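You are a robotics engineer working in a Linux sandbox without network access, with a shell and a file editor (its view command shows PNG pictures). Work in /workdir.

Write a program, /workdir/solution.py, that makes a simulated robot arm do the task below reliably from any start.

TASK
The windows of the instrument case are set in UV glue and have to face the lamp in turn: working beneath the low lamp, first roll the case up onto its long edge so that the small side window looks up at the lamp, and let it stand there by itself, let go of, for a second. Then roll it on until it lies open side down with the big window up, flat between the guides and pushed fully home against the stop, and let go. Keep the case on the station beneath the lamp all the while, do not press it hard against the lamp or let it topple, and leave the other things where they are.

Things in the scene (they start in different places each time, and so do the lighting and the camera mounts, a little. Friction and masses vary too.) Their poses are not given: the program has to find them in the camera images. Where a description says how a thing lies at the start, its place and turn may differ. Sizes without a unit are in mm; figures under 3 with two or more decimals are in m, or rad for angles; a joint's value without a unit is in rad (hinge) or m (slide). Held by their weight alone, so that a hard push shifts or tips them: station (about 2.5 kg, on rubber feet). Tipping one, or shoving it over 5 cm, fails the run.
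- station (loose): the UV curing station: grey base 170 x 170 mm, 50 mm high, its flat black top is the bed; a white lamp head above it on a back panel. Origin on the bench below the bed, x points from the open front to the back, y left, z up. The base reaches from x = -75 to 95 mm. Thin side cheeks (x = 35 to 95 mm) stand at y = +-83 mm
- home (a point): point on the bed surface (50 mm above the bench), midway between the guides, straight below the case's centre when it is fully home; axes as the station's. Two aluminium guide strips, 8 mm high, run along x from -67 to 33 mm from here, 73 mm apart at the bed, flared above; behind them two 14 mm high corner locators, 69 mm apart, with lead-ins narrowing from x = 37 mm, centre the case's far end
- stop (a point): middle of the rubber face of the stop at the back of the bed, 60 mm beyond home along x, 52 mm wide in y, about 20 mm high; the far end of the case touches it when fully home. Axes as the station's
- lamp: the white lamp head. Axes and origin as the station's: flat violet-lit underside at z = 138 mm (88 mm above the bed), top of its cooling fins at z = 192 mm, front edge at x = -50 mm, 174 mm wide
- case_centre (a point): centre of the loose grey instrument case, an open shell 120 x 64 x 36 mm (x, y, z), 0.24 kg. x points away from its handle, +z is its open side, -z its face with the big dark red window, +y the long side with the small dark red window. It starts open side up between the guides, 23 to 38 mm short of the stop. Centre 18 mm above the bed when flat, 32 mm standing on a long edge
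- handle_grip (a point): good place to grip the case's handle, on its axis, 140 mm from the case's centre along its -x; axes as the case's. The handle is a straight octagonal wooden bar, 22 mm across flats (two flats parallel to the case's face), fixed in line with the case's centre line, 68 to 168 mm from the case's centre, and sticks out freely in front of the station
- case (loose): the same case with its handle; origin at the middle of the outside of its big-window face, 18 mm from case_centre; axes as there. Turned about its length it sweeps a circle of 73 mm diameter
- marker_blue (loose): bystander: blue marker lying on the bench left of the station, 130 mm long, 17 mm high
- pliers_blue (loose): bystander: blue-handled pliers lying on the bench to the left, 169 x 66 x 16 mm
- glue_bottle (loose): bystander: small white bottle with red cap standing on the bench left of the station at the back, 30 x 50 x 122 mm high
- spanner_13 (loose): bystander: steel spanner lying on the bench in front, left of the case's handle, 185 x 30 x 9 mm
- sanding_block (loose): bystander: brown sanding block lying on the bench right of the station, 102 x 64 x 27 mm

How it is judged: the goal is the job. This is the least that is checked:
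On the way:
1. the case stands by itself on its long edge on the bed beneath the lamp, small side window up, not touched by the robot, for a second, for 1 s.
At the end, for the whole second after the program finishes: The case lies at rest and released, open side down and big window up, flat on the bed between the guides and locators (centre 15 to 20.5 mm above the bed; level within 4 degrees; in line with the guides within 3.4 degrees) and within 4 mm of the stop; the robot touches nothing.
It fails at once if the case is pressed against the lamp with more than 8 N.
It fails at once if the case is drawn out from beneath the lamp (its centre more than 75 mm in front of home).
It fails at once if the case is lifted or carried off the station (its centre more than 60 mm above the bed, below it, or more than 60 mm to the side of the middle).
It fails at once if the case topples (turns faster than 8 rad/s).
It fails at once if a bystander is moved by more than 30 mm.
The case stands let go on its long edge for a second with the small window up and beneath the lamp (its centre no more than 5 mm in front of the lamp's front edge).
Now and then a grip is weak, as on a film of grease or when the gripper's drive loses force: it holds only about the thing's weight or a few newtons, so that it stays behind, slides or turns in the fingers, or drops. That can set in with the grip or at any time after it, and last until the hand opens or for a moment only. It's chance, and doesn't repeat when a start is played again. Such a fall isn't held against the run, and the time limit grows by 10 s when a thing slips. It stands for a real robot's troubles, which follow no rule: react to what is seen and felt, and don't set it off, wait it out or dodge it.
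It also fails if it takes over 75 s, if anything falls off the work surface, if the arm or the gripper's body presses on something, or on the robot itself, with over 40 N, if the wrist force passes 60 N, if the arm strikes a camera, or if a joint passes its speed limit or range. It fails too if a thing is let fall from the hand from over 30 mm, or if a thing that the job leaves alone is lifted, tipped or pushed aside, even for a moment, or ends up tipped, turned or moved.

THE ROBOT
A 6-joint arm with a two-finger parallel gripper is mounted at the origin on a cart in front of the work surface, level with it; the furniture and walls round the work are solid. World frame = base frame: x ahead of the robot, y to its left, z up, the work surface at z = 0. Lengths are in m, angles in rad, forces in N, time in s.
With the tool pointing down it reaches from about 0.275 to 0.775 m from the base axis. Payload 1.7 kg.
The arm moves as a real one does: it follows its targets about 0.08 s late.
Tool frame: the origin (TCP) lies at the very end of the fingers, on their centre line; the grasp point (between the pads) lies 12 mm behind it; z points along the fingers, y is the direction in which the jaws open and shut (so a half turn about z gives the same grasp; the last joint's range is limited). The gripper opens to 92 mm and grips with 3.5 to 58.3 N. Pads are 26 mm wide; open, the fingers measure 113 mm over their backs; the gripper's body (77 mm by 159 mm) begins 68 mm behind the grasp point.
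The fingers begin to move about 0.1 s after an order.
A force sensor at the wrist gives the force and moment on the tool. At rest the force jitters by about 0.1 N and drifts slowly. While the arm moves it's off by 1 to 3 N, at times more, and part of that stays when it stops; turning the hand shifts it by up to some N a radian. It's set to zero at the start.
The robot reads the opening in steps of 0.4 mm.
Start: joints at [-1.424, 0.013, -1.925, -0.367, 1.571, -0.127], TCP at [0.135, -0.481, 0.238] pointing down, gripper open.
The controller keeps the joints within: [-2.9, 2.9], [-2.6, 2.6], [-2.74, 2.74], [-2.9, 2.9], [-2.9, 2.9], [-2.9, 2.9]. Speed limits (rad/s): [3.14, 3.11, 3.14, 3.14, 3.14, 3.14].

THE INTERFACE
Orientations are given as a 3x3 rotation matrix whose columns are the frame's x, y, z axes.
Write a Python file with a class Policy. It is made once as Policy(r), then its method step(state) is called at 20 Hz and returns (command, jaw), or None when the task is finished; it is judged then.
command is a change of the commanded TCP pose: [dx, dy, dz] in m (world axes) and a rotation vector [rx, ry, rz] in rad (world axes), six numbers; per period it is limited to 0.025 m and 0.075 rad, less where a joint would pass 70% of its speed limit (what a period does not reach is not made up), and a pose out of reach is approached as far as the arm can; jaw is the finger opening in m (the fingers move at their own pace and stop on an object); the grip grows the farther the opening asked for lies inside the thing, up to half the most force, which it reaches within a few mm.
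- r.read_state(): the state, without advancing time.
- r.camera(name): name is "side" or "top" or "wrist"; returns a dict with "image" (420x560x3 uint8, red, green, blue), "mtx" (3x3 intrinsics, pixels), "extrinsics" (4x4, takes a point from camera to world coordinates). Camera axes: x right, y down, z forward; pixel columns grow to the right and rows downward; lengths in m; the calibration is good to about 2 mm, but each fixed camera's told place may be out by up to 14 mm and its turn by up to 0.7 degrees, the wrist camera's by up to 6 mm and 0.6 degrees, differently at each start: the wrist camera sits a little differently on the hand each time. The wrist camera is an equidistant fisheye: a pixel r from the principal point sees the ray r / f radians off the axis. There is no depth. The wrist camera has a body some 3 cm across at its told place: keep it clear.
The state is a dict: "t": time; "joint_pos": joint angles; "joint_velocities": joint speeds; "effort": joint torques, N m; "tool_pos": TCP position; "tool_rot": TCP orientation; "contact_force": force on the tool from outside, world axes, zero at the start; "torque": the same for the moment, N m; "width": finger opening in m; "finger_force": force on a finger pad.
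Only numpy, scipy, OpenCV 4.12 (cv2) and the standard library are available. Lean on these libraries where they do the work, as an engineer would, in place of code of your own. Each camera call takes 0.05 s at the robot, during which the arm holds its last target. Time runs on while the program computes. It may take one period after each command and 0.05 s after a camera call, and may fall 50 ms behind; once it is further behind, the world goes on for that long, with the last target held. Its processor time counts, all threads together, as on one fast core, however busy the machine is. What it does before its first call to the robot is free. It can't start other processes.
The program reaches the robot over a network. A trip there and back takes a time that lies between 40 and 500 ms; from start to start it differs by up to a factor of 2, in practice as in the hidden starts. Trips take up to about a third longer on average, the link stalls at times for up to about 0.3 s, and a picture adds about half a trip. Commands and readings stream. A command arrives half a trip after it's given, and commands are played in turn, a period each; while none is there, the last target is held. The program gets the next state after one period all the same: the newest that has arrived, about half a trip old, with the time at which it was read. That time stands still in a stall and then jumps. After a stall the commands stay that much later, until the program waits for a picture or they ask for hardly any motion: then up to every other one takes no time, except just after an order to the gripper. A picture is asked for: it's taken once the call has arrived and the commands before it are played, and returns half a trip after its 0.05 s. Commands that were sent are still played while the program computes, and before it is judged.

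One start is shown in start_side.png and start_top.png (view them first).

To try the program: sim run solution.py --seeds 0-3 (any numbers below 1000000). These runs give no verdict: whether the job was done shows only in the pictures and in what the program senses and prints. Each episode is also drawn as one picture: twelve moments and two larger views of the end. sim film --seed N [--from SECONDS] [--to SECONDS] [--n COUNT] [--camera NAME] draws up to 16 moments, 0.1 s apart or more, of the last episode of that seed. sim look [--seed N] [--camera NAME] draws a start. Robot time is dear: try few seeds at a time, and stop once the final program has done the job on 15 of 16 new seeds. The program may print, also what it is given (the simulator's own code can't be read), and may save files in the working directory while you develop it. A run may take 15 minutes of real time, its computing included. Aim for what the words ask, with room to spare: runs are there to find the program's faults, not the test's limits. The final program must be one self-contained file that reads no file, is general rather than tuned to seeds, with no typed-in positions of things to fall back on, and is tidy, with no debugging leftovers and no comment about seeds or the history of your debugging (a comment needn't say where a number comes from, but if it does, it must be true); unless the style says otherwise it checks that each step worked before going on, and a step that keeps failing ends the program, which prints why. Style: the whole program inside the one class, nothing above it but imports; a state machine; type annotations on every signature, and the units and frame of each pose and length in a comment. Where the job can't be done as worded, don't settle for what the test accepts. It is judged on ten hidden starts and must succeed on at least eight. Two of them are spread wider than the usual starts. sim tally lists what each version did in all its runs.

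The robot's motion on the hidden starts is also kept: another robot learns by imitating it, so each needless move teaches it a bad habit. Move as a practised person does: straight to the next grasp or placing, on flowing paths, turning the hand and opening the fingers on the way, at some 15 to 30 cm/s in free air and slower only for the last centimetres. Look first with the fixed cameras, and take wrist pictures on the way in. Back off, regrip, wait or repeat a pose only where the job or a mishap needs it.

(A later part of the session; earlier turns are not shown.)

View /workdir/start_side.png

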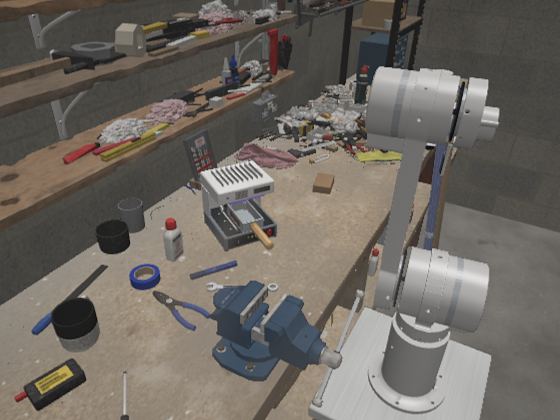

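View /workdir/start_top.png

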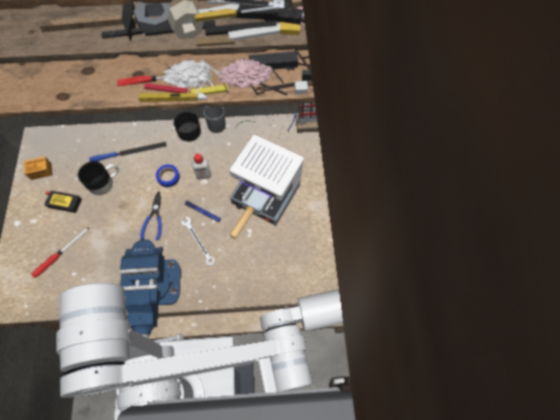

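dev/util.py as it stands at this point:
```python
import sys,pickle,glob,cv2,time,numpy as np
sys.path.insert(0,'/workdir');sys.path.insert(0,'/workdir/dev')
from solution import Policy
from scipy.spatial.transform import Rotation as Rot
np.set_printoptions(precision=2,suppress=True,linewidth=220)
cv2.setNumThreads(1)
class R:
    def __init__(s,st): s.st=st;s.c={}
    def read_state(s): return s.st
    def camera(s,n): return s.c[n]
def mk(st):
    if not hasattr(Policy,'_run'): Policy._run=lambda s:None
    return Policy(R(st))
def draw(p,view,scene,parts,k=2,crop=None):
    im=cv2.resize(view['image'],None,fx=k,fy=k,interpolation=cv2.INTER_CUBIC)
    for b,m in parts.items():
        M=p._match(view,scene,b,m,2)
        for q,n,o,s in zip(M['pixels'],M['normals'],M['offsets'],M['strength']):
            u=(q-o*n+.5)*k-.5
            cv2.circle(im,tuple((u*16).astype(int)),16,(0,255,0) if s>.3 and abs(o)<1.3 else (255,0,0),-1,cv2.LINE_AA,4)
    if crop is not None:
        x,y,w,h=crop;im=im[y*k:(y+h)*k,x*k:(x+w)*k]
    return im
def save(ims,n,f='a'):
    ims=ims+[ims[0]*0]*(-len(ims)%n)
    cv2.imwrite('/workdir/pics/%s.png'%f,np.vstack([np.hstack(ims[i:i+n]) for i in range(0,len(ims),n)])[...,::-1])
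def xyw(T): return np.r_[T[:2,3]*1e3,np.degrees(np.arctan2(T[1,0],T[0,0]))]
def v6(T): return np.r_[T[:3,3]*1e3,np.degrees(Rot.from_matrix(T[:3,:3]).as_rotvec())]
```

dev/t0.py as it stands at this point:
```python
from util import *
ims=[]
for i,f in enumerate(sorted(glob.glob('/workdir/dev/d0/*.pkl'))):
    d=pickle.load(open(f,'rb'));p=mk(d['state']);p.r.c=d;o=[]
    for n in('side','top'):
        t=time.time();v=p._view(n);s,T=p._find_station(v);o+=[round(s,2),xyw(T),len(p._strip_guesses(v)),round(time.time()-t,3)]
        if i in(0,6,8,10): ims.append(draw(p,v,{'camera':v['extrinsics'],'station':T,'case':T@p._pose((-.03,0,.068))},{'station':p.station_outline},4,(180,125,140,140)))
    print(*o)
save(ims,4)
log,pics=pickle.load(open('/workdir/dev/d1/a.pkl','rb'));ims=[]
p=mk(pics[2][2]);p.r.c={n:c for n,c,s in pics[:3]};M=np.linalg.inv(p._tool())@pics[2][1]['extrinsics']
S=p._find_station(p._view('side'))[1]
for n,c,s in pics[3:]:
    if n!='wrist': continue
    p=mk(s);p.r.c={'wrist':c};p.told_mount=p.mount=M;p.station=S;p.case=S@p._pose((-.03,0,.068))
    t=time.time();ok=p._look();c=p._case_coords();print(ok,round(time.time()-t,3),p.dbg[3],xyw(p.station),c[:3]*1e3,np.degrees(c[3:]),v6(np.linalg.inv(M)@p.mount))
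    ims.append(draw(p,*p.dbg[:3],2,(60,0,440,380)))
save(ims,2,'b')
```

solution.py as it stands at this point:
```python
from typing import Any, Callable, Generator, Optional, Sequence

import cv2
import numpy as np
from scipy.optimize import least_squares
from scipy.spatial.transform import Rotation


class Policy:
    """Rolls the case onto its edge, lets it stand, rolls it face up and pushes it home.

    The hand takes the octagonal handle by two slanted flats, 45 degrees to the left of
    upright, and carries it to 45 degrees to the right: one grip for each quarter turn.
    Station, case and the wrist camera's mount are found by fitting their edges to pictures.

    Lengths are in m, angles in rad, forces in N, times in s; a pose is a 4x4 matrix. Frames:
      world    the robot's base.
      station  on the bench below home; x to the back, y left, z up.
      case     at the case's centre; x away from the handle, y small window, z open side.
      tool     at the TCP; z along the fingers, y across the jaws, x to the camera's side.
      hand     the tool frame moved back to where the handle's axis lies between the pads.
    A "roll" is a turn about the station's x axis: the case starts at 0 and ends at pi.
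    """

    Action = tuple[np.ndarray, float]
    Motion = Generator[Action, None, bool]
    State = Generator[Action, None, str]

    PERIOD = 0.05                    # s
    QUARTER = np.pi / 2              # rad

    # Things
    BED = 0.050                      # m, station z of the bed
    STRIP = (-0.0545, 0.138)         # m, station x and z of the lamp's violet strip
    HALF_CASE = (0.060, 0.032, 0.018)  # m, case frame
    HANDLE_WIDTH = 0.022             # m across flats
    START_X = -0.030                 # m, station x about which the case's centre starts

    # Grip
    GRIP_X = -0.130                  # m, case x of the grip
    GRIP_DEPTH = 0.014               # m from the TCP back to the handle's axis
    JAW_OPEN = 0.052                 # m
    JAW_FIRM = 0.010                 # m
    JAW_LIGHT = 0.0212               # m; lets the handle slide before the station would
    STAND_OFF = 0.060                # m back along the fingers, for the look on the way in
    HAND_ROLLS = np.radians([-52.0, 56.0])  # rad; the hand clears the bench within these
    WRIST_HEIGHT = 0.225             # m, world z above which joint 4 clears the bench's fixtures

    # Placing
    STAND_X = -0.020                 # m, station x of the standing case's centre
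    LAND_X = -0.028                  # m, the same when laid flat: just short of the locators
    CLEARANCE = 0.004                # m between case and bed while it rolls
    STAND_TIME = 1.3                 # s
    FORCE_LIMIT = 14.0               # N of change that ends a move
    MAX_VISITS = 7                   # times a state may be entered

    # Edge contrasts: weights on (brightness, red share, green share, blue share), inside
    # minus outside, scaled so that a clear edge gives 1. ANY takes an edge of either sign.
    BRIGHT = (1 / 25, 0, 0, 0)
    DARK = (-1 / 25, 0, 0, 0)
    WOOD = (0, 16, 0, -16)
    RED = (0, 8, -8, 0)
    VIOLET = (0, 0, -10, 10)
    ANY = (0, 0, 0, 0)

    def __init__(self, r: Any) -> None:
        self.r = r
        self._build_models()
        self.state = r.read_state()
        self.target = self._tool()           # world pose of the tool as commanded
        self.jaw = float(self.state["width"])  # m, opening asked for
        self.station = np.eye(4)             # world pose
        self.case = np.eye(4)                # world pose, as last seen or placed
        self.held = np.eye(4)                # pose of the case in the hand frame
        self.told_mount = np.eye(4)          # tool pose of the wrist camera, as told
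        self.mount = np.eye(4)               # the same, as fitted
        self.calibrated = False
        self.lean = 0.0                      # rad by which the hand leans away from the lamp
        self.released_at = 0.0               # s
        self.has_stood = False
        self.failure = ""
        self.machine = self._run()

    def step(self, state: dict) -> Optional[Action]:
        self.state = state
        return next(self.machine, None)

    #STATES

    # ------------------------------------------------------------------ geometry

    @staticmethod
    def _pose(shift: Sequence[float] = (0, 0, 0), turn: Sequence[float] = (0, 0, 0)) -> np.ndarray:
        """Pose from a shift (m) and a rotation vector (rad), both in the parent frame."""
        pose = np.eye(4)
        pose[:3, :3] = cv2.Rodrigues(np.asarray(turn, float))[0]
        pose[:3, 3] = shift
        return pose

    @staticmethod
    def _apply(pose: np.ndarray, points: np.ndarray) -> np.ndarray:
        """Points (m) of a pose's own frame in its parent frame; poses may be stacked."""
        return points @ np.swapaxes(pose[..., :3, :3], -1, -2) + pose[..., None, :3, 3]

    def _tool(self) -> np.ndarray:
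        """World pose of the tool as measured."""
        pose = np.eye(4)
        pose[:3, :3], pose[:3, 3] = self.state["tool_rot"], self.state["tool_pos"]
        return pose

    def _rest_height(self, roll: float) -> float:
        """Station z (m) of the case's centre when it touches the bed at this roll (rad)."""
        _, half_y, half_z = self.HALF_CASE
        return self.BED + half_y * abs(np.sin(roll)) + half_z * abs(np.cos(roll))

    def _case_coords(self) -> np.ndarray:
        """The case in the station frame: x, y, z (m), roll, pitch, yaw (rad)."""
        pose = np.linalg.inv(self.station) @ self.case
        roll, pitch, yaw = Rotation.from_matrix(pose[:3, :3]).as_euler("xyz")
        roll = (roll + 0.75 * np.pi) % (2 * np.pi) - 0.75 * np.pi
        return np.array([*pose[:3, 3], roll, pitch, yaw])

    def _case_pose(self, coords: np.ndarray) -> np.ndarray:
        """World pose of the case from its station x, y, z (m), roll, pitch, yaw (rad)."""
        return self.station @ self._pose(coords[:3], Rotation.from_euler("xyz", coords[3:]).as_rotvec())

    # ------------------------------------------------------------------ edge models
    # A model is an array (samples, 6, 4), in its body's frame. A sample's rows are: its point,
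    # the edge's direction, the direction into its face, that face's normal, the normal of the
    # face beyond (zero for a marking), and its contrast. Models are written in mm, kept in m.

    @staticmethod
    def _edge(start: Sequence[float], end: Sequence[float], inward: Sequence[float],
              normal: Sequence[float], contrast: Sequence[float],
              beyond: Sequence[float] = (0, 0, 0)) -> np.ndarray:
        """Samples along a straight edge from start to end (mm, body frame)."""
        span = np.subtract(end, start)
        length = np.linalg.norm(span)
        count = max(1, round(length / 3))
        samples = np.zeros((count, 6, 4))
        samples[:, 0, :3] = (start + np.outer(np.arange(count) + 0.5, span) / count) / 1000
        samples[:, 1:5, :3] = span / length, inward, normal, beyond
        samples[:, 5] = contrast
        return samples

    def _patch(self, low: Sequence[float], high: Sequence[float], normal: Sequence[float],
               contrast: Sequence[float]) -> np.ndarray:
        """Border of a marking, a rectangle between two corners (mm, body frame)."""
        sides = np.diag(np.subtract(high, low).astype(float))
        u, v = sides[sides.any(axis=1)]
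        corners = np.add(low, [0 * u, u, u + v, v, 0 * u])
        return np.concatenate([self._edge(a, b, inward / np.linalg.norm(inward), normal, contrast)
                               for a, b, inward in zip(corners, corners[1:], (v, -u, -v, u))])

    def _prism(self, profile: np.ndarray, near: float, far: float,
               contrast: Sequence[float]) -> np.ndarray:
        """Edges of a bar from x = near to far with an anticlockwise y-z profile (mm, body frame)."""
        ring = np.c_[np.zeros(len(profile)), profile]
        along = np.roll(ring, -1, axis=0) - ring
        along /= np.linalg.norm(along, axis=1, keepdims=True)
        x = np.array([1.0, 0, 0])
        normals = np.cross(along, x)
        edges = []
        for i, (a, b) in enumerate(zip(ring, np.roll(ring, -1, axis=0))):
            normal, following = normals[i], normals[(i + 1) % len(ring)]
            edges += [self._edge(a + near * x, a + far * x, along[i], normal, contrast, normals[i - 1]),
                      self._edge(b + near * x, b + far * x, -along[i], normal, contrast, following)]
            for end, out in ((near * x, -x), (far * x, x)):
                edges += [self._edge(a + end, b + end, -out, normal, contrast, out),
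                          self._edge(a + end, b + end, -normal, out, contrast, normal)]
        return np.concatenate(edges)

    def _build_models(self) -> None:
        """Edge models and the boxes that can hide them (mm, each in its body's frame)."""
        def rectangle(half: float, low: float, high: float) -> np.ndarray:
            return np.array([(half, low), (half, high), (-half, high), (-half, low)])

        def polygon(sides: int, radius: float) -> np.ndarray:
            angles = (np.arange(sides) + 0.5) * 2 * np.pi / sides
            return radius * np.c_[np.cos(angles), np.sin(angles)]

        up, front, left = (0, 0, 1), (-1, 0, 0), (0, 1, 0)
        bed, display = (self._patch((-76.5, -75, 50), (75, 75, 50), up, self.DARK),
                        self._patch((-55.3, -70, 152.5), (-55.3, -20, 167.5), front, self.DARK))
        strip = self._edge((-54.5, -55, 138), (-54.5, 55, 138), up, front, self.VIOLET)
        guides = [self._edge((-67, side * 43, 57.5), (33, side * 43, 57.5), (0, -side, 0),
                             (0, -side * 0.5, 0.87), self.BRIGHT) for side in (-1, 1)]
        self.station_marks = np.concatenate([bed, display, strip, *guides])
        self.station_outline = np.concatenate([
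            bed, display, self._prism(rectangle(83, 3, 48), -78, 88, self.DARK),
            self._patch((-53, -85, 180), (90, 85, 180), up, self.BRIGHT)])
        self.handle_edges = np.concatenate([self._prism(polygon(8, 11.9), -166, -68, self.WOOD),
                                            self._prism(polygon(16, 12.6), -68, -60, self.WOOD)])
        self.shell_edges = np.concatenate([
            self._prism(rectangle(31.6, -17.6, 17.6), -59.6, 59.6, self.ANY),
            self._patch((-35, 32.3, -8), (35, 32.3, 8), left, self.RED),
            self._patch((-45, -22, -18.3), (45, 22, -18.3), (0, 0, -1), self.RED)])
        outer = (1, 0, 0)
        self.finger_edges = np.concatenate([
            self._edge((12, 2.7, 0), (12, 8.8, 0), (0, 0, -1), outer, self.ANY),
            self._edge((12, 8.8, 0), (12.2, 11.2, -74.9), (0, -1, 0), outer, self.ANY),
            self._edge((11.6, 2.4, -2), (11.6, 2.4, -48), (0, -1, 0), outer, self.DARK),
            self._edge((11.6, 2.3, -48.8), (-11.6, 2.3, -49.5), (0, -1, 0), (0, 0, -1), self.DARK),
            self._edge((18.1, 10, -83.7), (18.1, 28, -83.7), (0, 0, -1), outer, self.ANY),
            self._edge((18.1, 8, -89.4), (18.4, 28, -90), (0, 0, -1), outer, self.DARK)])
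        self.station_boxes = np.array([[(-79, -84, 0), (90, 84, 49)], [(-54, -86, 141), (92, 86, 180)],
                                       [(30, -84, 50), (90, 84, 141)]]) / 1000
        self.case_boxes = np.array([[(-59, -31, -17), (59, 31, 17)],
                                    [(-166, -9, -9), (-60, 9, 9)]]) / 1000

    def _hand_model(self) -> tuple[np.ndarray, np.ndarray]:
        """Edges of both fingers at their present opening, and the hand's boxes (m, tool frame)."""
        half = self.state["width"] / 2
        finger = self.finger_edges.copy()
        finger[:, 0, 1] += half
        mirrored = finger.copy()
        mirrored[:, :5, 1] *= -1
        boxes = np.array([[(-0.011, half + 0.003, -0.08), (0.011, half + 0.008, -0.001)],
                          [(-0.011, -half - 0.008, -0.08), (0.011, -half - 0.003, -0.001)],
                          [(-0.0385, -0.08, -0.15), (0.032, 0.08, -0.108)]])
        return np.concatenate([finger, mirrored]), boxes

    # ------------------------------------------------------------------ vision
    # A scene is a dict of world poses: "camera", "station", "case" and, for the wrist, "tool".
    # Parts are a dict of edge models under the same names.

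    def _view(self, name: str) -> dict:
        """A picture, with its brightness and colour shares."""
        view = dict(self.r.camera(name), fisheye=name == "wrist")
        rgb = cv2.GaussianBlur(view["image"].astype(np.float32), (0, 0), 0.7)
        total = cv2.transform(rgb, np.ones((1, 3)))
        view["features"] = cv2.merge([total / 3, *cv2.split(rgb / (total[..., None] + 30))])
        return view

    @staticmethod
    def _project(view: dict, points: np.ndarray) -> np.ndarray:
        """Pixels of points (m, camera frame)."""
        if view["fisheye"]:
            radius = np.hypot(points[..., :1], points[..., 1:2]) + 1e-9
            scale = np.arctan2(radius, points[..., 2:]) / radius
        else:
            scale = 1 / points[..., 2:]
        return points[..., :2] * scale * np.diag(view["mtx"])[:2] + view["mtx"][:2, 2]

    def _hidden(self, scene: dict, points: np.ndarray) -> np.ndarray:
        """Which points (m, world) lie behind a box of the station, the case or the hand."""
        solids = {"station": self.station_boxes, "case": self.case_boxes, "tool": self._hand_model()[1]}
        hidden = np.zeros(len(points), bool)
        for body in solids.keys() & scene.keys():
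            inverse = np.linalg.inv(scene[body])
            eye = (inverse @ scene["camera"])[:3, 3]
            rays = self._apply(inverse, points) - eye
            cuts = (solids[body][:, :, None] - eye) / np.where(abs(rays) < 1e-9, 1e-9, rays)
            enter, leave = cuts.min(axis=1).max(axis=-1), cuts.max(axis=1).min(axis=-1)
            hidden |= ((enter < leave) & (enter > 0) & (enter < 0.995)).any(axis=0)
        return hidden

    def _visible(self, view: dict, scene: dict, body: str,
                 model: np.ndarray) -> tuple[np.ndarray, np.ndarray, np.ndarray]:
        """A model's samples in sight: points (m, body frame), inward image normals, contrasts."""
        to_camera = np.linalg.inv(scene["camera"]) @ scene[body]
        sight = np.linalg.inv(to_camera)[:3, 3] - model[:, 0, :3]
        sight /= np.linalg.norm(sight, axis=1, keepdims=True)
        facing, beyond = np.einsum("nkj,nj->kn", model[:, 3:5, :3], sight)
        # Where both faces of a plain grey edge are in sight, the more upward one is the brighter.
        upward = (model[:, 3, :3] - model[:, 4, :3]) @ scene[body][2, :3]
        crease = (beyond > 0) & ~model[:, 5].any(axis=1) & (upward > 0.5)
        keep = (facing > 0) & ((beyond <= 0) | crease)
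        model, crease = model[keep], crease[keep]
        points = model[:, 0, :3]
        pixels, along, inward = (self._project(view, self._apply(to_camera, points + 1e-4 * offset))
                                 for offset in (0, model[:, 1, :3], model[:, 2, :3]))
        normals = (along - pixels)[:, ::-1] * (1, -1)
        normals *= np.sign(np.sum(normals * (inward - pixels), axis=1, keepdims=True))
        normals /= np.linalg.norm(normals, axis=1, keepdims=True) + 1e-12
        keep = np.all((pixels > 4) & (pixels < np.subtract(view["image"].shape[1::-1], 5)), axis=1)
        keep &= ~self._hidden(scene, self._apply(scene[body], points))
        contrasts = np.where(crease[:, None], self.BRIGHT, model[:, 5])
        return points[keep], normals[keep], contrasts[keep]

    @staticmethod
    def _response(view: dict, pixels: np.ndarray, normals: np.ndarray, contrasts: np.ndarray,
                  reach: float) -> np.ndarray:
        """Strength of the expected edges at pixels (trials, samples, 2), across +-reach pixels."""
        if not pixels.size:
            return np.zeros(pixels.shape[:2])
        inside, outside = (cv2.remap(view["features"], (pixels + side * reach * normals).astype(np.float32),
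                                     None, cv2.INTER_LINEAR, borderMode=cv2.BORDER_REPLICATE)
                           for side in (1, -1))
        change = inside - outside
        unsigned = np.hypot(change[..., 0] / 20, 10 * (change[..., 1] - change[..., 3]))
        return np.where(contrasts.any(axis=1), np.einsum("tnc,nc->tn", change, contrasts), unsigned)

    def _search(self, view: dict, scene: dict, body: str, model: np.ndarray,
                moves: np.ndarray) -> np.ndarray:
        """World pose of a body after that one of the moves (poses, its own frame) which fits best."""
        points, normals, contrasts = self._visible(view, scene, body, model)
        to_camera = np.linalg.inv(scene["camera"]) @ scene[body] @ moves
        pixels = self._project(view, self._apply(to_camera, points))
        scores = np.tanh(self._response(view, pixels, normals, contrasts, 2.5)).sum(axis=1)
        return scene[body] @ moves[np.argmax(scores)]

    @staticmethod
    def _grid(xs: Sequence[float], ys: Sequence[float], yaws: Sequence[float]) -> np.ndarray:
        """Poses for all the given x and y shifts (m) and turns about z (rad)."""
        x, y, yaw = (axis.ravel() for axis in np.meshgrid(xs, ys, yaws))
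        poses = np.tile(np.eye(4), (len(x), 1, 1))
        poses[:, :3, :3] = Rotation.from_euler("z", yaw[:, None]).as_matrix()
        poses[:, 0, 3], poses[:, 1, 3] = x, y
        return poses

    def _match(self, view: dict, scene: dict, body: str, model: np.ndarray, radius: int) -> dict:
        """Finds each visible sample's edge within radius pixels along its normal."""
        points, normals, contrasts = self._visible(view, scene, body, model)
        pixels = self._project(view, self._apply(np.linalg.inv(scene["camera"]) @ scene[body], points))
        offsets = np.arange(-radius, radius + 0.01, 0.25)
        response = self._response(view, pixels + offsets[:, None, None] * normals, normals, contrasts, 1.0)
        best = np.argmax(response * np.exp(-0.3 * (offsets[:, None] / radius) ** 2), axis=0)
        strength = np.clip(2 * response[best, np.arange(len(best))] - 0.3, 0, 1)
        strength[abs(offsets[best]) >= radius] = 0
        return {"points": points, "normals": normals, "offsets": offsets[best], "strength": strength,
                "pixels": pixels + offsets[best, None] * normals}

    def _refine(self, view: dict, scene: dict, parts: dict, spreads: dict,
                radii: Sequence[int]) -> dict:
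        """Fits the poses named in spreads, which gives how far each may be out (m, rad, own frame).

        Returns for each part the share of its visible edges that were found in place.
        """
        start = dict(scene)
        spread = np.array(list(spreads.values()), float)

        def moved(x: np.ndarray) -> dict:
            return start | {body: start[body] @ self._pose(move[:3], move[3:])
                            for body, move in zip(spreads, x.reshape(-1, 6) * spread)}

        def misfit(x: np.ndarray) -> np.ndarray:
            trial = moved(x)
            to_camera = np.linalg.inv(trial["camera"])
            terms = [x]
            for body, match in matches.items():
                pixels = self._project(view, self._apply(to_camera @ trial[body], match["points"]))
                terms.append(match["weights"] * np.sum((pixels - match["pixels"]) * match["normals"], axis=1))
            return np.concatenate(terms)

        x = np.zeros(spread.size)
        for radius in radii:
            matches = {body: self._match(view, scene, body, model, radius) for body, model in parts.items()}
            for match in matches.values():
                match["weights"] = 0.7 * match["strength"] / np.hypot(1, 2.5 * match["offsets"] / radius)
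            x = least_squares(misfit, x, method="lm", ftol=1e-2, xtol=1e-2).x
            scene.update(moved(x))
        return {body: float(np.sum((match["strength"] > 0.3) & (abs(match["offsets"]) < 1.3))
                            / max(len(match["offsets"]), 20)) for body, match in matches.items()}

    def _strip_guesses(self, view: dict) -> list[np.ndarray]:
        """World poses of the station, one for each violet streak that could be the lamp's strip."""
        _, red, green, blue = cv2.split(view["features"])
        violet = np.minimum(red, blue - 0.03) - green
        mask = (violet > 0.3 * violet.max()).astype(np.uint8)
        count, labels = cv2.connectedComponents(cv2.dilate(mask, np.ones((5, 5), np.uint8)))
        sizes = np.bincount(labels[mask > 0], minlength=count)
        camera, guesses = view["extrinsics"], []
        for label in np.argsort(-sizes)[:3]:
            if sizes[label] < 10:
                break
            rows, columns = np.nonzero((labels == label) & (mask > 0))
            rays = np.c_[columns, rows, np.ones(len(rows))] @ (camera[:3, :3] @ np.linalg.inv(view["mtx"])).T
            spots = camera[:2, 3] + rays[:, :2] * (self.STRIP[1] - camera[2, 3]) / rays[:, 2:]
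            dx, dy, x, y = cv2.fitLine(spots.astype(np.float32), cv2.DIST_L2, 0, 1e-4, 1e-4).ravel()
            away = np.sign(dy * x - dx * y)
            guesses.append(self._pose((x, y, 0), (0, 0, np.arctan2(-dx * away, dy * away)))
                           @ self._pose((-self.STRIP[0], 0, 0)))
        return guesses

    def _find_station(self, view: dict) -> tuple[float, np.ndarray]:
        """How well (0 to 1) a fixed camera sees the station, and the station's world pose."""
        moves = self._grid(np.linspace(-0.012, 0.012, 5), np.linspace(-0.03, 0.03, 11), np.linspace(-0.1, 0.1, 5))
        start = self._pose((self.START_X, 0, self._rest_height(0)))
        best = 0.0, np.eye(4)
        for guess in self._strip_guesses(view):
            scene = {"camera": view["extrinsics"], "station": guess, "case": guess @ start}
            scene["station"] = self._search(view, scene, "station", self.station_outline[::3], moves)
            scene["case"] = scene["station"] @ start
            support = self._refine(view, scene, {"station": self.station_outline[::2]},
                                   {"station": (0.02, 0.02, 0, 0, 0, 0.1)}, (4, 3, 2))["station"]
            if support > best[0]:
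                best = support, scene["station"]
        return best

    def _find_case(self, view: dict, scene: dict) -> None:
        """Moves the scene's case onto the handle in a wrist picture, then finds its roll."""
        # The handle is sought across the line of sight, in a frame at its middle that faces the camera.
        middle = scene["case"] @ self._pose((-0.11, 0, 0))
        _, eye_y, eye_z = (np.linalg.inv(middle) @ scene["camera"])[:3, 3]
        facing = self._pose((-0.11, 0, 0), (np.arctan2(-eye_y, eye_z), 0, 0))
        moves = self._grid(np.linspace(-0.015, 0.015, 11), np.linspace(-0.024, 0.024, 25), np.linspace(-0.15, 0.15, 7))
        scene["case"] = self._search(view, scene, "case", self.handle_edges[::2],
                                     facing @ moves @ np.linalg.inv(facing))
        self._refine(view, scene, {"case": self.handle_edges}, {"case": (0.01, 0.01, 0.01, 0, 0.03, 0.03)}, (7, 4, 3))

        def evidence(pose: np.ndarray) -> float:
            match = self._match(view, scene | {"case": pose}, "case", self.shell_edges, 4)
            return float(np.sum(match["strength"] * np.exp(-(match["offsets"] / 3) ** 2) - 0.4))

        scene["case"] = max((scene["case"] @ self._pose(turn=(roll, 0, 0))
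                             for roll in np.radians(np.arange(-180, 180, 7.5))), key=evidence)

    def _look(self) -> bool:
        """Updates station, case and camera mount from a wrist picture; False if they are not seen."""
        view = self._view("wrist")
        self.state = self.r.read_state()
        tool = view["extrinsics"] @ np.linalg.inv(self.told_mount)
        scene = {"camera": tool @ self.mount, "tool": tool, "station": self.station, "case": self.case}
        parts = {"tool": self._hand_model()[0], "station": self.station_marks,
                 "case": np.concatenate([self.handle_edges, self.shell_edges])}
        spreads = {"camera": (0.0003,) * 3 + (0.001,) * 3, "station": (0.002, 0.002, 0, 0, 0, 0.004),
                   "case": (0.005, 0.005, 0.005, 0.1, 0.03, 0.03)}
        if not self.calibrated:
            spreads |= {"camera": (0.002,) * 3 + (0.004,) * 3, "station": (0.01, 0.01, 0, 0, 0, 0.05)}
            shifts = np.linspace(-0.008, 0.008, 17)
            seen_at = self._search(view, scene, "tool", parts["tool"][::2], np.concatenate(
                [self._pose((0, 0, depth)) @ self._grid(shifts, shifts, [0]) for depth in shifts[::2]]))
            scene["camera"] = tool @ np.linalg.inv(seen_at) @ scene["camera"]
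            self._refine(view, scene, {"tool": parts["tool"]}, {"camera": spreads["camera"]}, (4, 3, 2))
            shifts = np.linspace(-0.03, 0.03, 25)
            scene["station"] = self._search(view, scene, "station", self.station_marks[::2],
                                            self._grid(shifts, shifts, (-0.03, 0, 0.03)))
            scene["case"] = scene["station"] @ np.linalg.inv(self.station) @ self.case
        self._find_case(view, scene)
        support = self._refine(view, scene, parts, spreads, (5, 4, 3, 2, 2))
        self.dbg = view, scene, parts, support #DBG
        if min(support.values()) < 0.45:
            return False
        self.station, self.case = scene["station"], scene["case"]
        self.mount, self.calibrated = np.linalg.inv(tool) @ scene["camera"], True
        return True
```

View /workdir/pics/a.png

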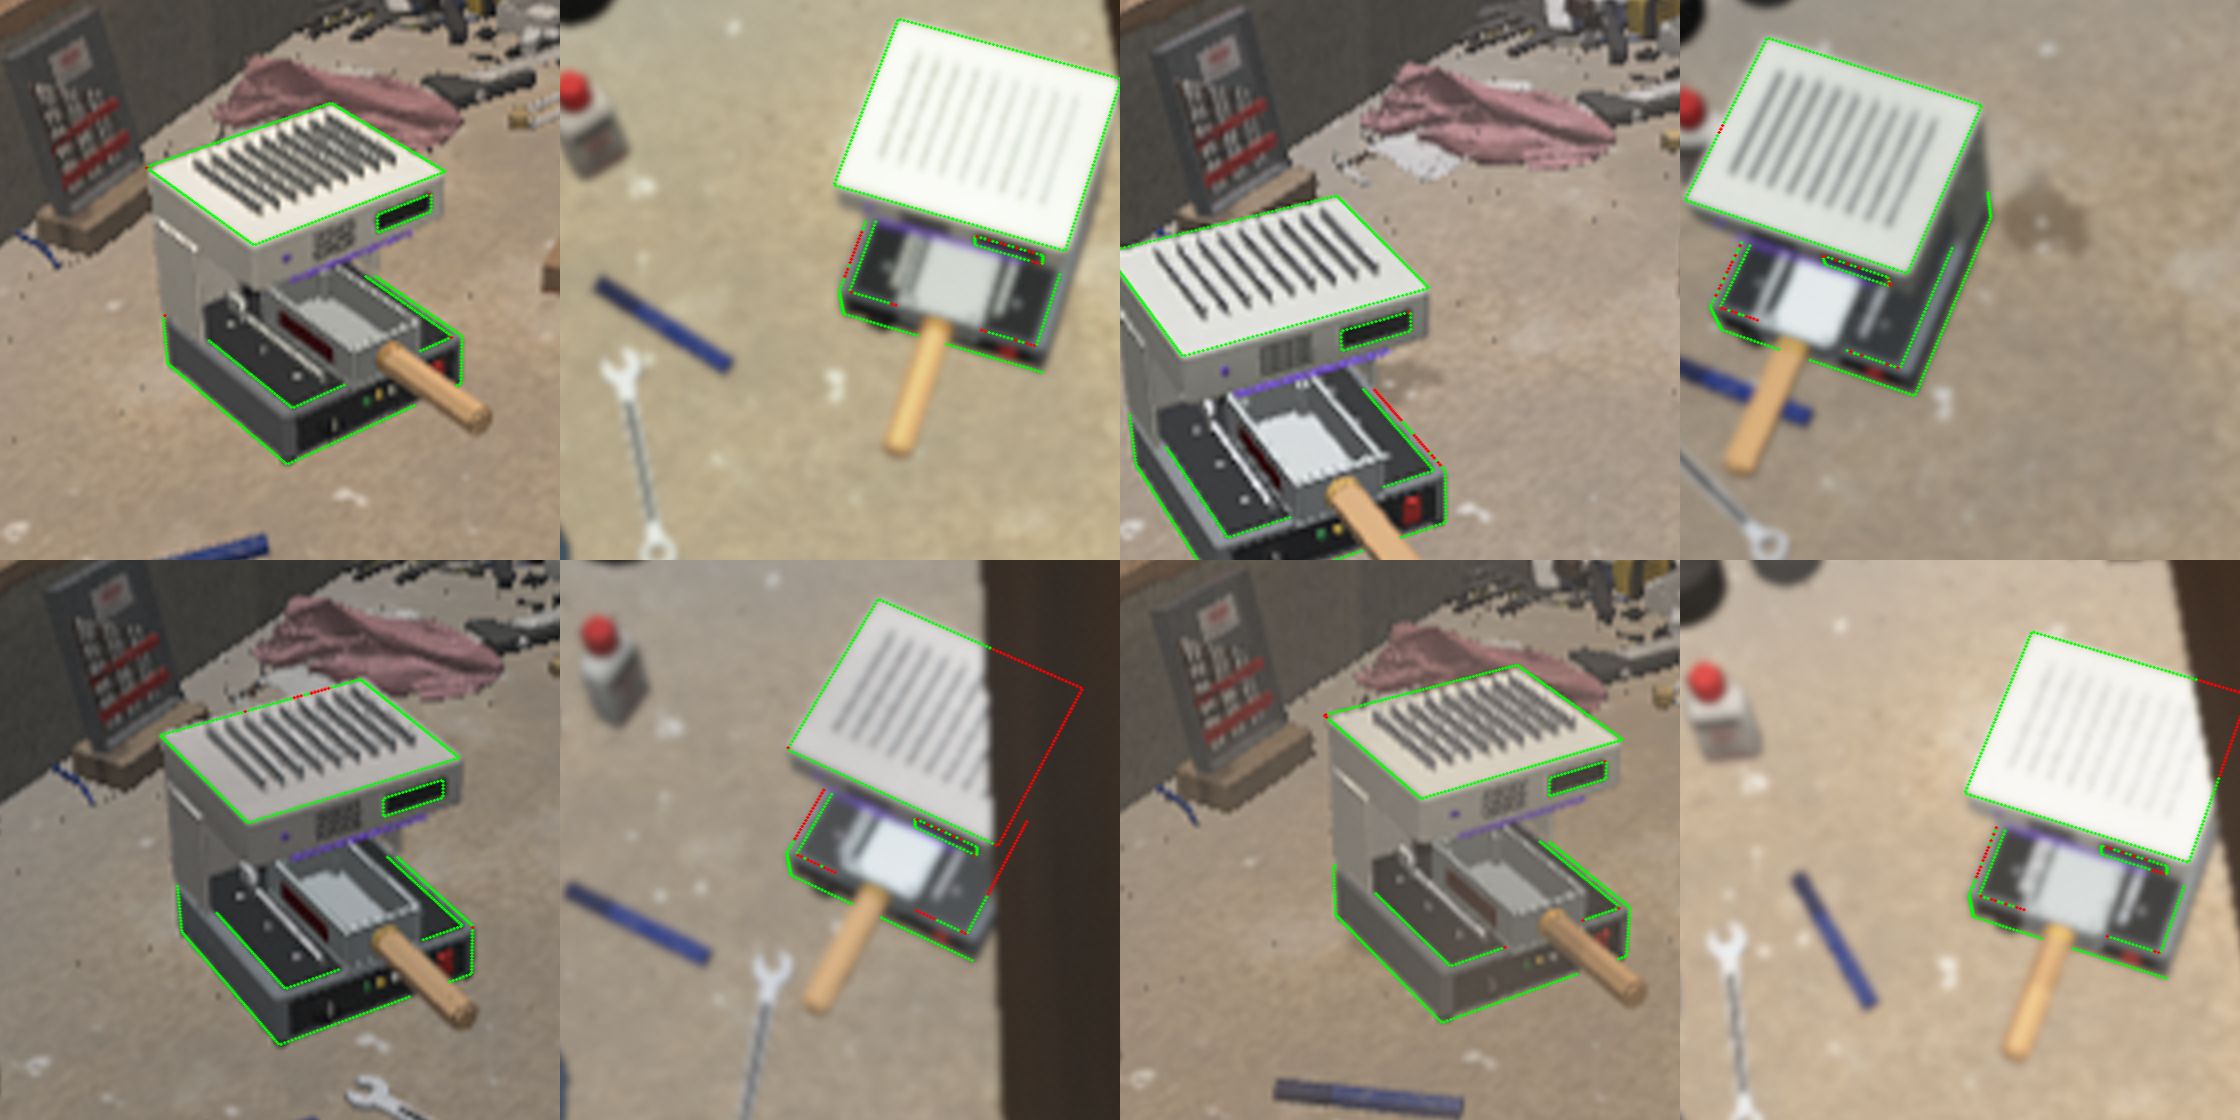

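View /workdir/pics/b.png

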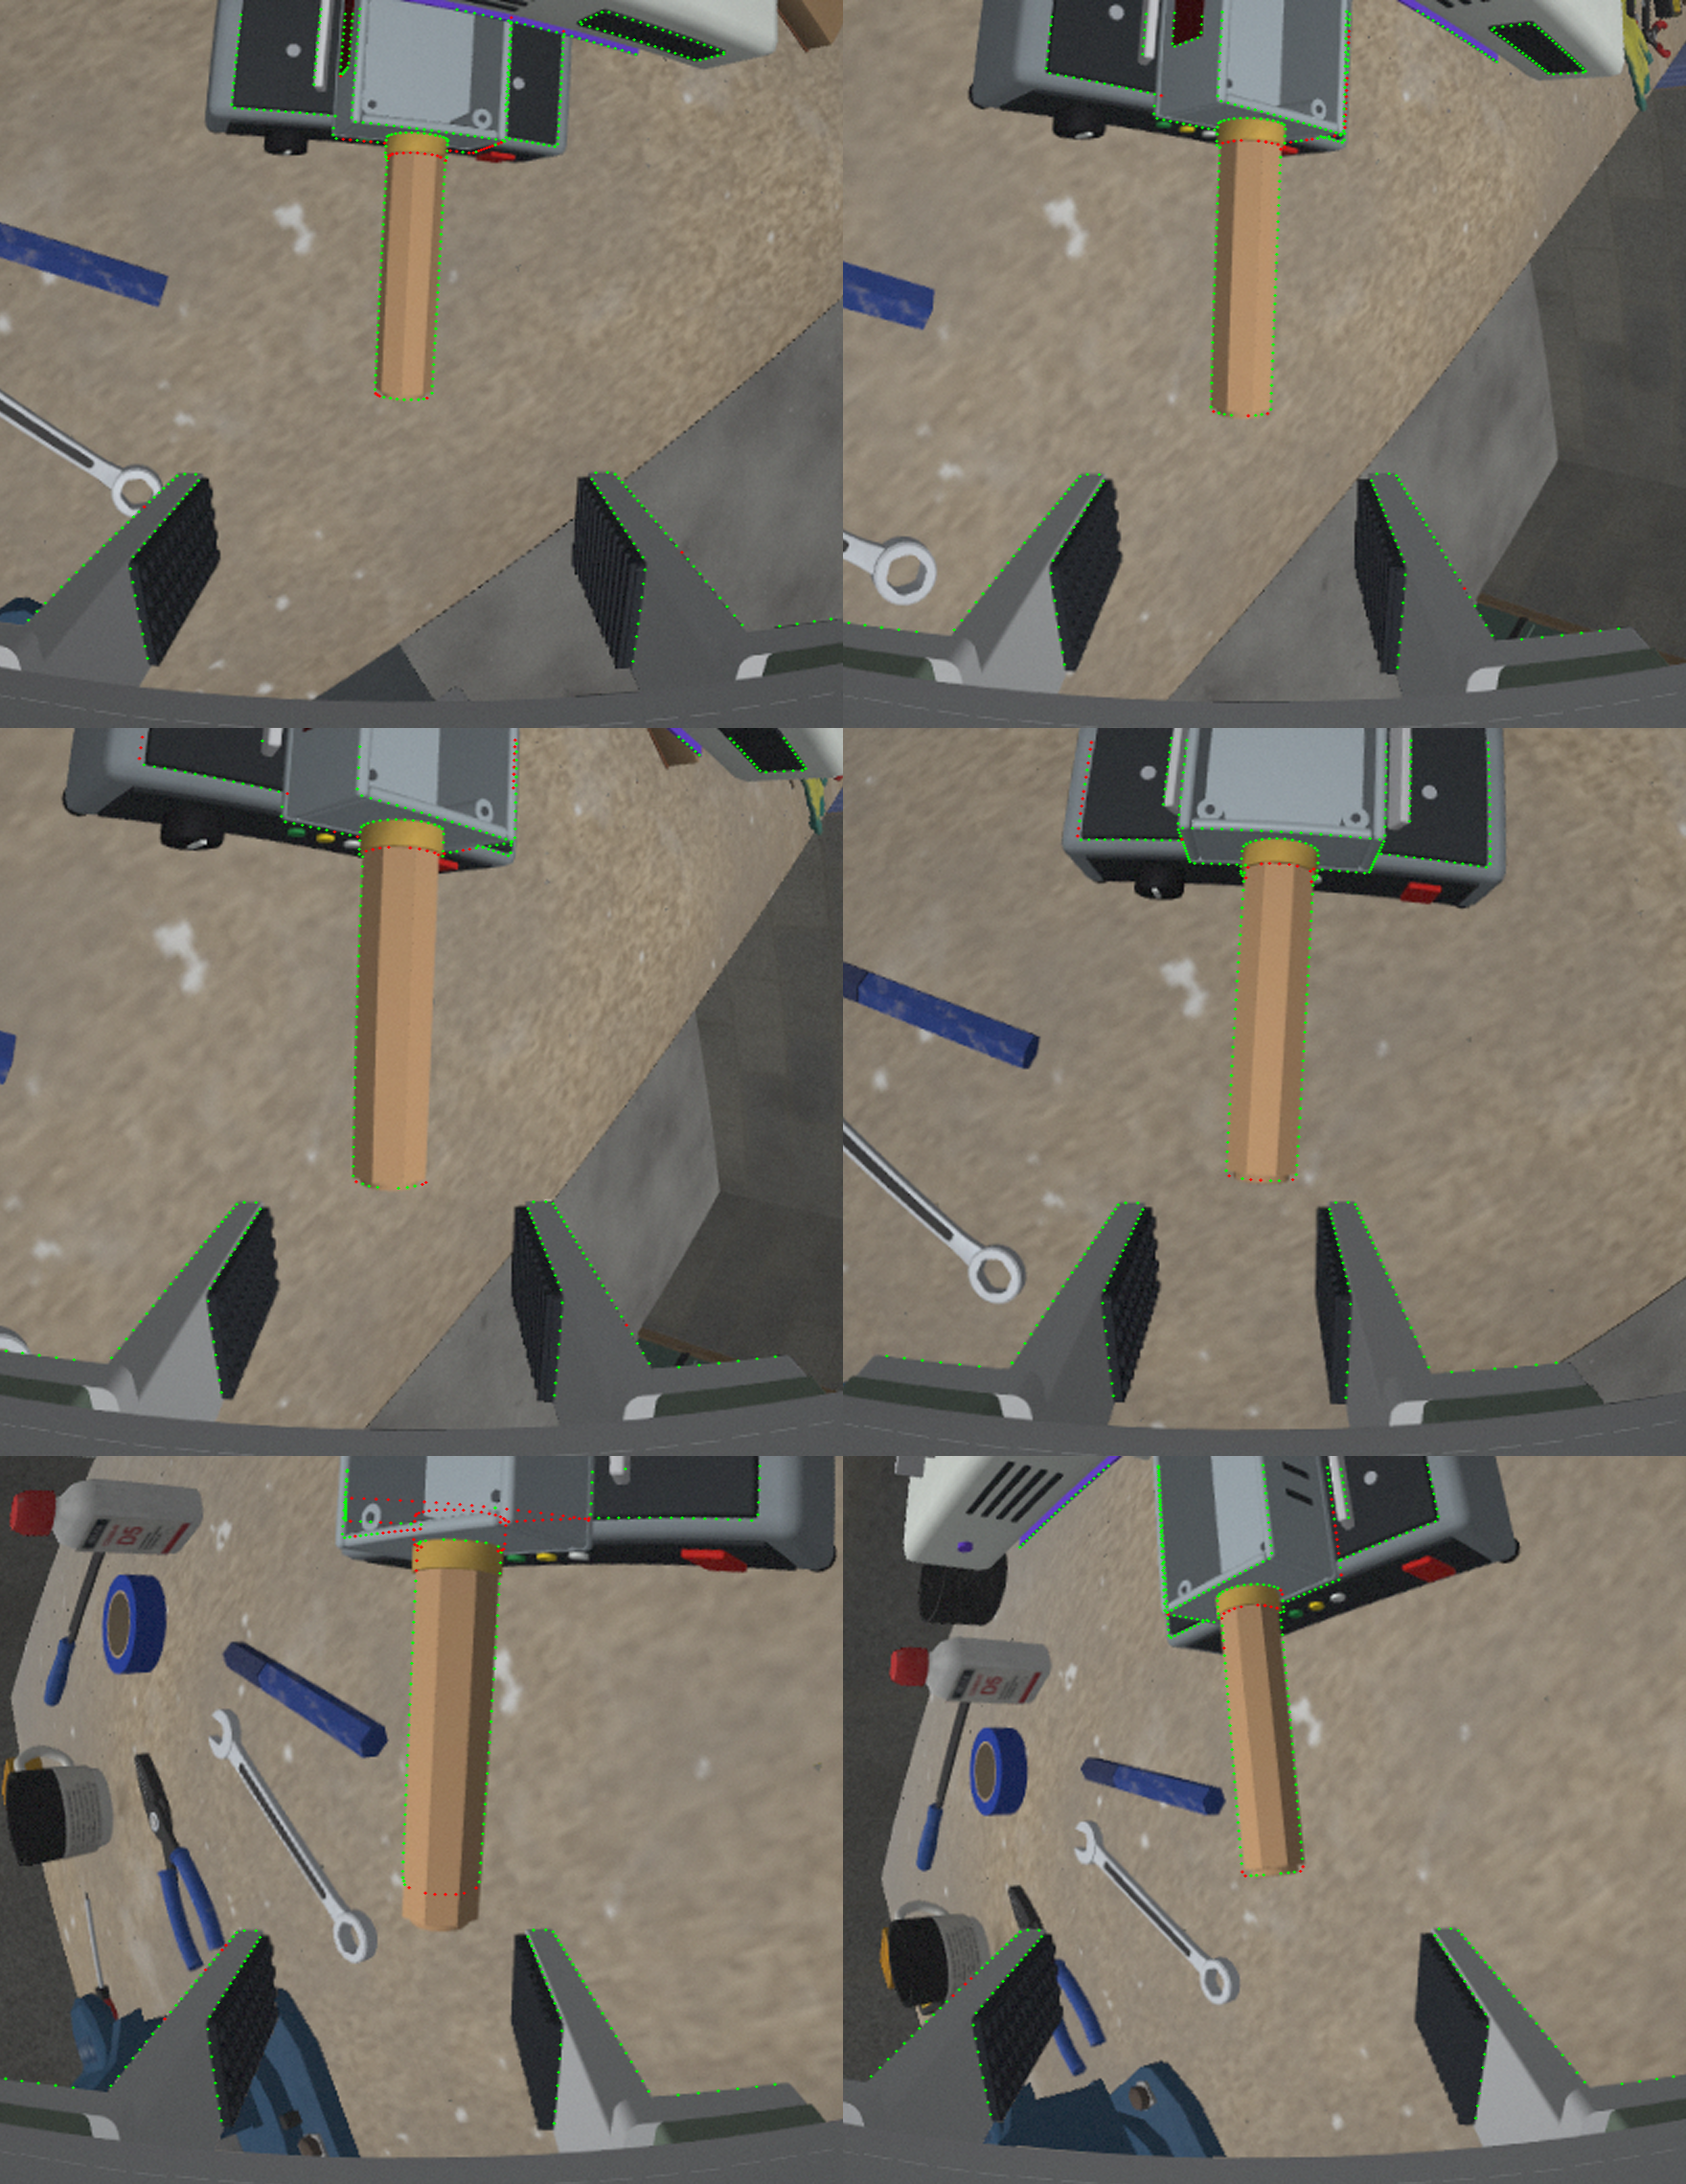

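```bash
cd /workdir; python3 - <<'E'
s=open('solution.py').read()
old=s[s.index("        self.handle_edges = np"):s.index("        self.shell_edges =")]
new='''        handle = np.concatenate([self._prism(polygon(8, 11.9), -166, -68, self.WOOD),
                                 self._prism(polygon(16, 12.6), -68, -60, self.WOOD)])
        self.handle_edges = handle[~np.isclose(handle[:, 0, 0], -0.068)]  # the ferrule's joint is faint
'''
s=s.replace(old,new);open('solution.py','w').write(s)
E
cat > dev/cal0.py <<'E'
from util import *
from scipy.optimize import least_squares
log,pics=pickle.load(open('/workdir/dev/d1/a.pkl','rb'))
p=mk(pics[2][2]);p.r.c={n:c for n,c,s in pics[:3]};M=np.linalg.inv(p._tool())@pics[2][1]['extrinsics']
S=p._find_station(p._view('side'))[1];D=[]
for n,c,s in pics[3:]:
    if n!='wrist': continue
    p=mk(s);p.r.c={'wrist':c};p.told_mount=p.mount=M;p.station=S;p.case=S@p._pose((-.03,0,.068))
    ok=p._look();c=p._case_coords();print(p.dbg[3],xyw(p.station),c[:3]*1e3,np.degrees(c[3:]))
    v,sc,parts,_=p.dbg;D.append((v,sc['tool'],{b:p._match(v,sc,b,m,3) for b,m in parts.items()},s['width']))
    S0,M0=p.station,p.mount
near=lambda a,b:abs(a-b)<1e-5
def basis(b,P,w):
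    P=P*1e3;x,y,z=P.T;B={};E=np.eye(3);sy=np.sign(y)[:,None];sz=np.sign(z)[:,None]
    def add(n,m,d): B[n]=m[:,None]*d*1e-3
    if b=='station':
        bed=near(z,50);add('bed_y',bed&near(abs(y),75),E[1]*sy);add('bed_z',bed,E[2])
        d=near(x,-55.3);add('disp_x',d,E[0]);add('disp_y0',d&near(y,-70),E[1]);add('disp_y1',d&near(y,-20),E[1]);add('disp_z0',d&near(z,152.5),E[2]);add('disp_z1',d&near(z,167.5),E[2])
        add('strip_x',near(z,138),E[0]);add('strip_z',near(z,138),E[2]);add('g_y',near(z,57.5),E[1]*sy);add('g_z',near(z,57.5),E[2])
    if b=='case':
        r=np.hypot(y,z);rad=np.c_[0*x,y,z]/r[:,None]
        add('h_r',x<-68,rad);add('h_end',near(x,-166),E[0]);add('f_r',(x>-68)&(r<13),rad);add('f_x',near(x,-60),E[0])
        add('s_y',near(abs(y),31.6),E[1]*sy);add('s_z',near(abs(z),17.6),E[2]*sz)
        add('w_x',near(y,32.3)&near(x,-35),E[0]);add('w_z',near(y,32.3)&near(abs(z),8),E[2]*sz)
    if b=='tool':
        add('t_x',x>-99,E[0]);add('t_y',x>-99,E[1]*sy);add('t_xs',x>-99,E[0]*(z/50)[:,None]);add('t_ys',x>-99,E[1]*sy*(z/50)[:,None])
    return B
Bs=[{b:basis(b,m['points'],w) for b,m in Ms.items()} for v,t,Ms,w in D];names=[n for b in Bs[0].values() for n in b]
def res(x,ff):
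    S=S0@p._pose((x[0],x[1],0),(0,0,x[2]));C=S@p._pose((x[3],x[4],.068),(0,0,x[5]));Mm=M0@p._pose(x[6:9],x[9:12]);d=dict(zip(names,x[15:]));r=[x[15:]*.7,x[12:15]*ff]
    for (v,t,Ms,w),B in zip(D,Bs):
        K=v['mtx'].copy();K[[0,1],[0,1]]+=x[12];K[:2,2]+=x[13:15]
        for b,m in Ms.items():
            P=m['points']+sum(d[n]*B[b][n] for n in B[b]);T=np.linalg.inv(t@Mm)@{'tool':t,'station':S,'case':C}[b]
            r.append(m['strength']*np.sum((p._project(dict(v,mtx=K),p._apply(T,P))-m['pixels'])*m['normals'],1))
    return np.concatenate(r)
for ff in (100,.1):
    x=np.zeros(15+len(names));x[3]=-.025
    r=least_squares(res,x,loss='soft_l1',f_scale=.5,x_scale='jac',args=(ff,));x=r.x
    print(r.cost,x[:6]*1e3,v6(np.linalg.inv(M)@M0@p._pose(x[6:9],x[9:12])),x[12:15]);print({n:round(float(a),2) for n,a in zip(names,x[15:])})
E
OMP_NUM_THREADS=1 python3 dev/cal0.py
```

```text
{'tool': 0.9732142857142857, 'station': 0.987012987012987, 'case': 0.9117647058823529} [ 546.41 -317.12  -33.14] [-25.75  -0.16  62.97] [-1.48  2.59 -0.22]
{'tool': 0.9910714285714286, 'station': 0.865546218487395, 'case': 0.9664804469273743} [ 546.56 -316.11  -33.29] [-24.72  -1.5   64.69] [-0.47  1.02  0.24]
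{'tool': 0.9910714285714286, 'station': 0.8548387096774194, 'case': 0.9349593495934959} [ 547.04 -315.25  -33.31] [-24.57  -2.49  64.85] [-0.8   0.91  0.42]
{'tool': 1.0, 'station': 0.9012345679012346, 'case': 0.9771428571428571} [ 546.07 -316.11  -32.79] [-24.67   1.61  66.23] [-0.3  -0.02  0.44]
{'tool': 0.9642857142857143, 'station': 0.9696969696969697, 'case': 0.9016393442622951} [ 546.17 -315.82  -32.73] [-25.05   3.48  65.22] [-6.07  0.13  0.25]
{'tool': 0.9732142857142857, 'station': 1.0, 'case': 0.9042553191489362} [ 545.01 -315.56  -32.75] [-24.28   0.4   66.75] [-2.18  0.29 -0.77]
319.65374829687426 [  5.51   0.85  -4.8  -25.77   1.43  11.45] [-1.69 -5.62  0.63  0.22  0.15  0.23] [0. 0. 0.]
{'t_x': 2.91, 't_y': 0.15, 't_xs': 0.53, 't_ys': -0.32, 'bed_y': 0.29, 'bed_z': -0.9, 'disp_x': 0.17, 'disp_y0': -0.78, 'disp_y1': 0.52, 'disp_z0': -0.85, 'disp_z1': 0.77, 'strip_x': -0.04, 'strip_z': -0.59, 'g_y': 0.32, 'g_z': 0.23, 'h_r': -0.09, 'h_end': 0.21, 'f_r': -0.16, 'f_x': -0.01, 's_y': -0.09, 's_z': -0.59, 'w_x': 0.8, 'w_z': -0.22}
295.07838859185733 [  5.53   2.17   3.06 -25.64   1.42  12.65] [-1.61 -5.99  0.78  0.64  2.47  0.18] [-0.5  14.41 -3.04]
{'t_x': 3.03, 't_y': 0.21, 't_xs': 0.44, 't_ys': -0.25, 'bed_y': 0.45, 'bed_z': -0.82, 'disp_x': 0.47, 'disp_y0': -1.35, 'disp_y1': 0.41, 'disp_z0': -1.34, 'disp_z1': 0.36, 'strip_x': -0.14, 'strip_z': -0.26, 'g_y': 0.39, 'g_z': 0.22, 'h_r': -0.09, 'h_end': 0.2, 'f_r': -0.15, 'f_x': -0.04, 's_y': -0.08, 's_z': -0.63, 'w_x': 0.74, 'w_z': -0.16}
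```

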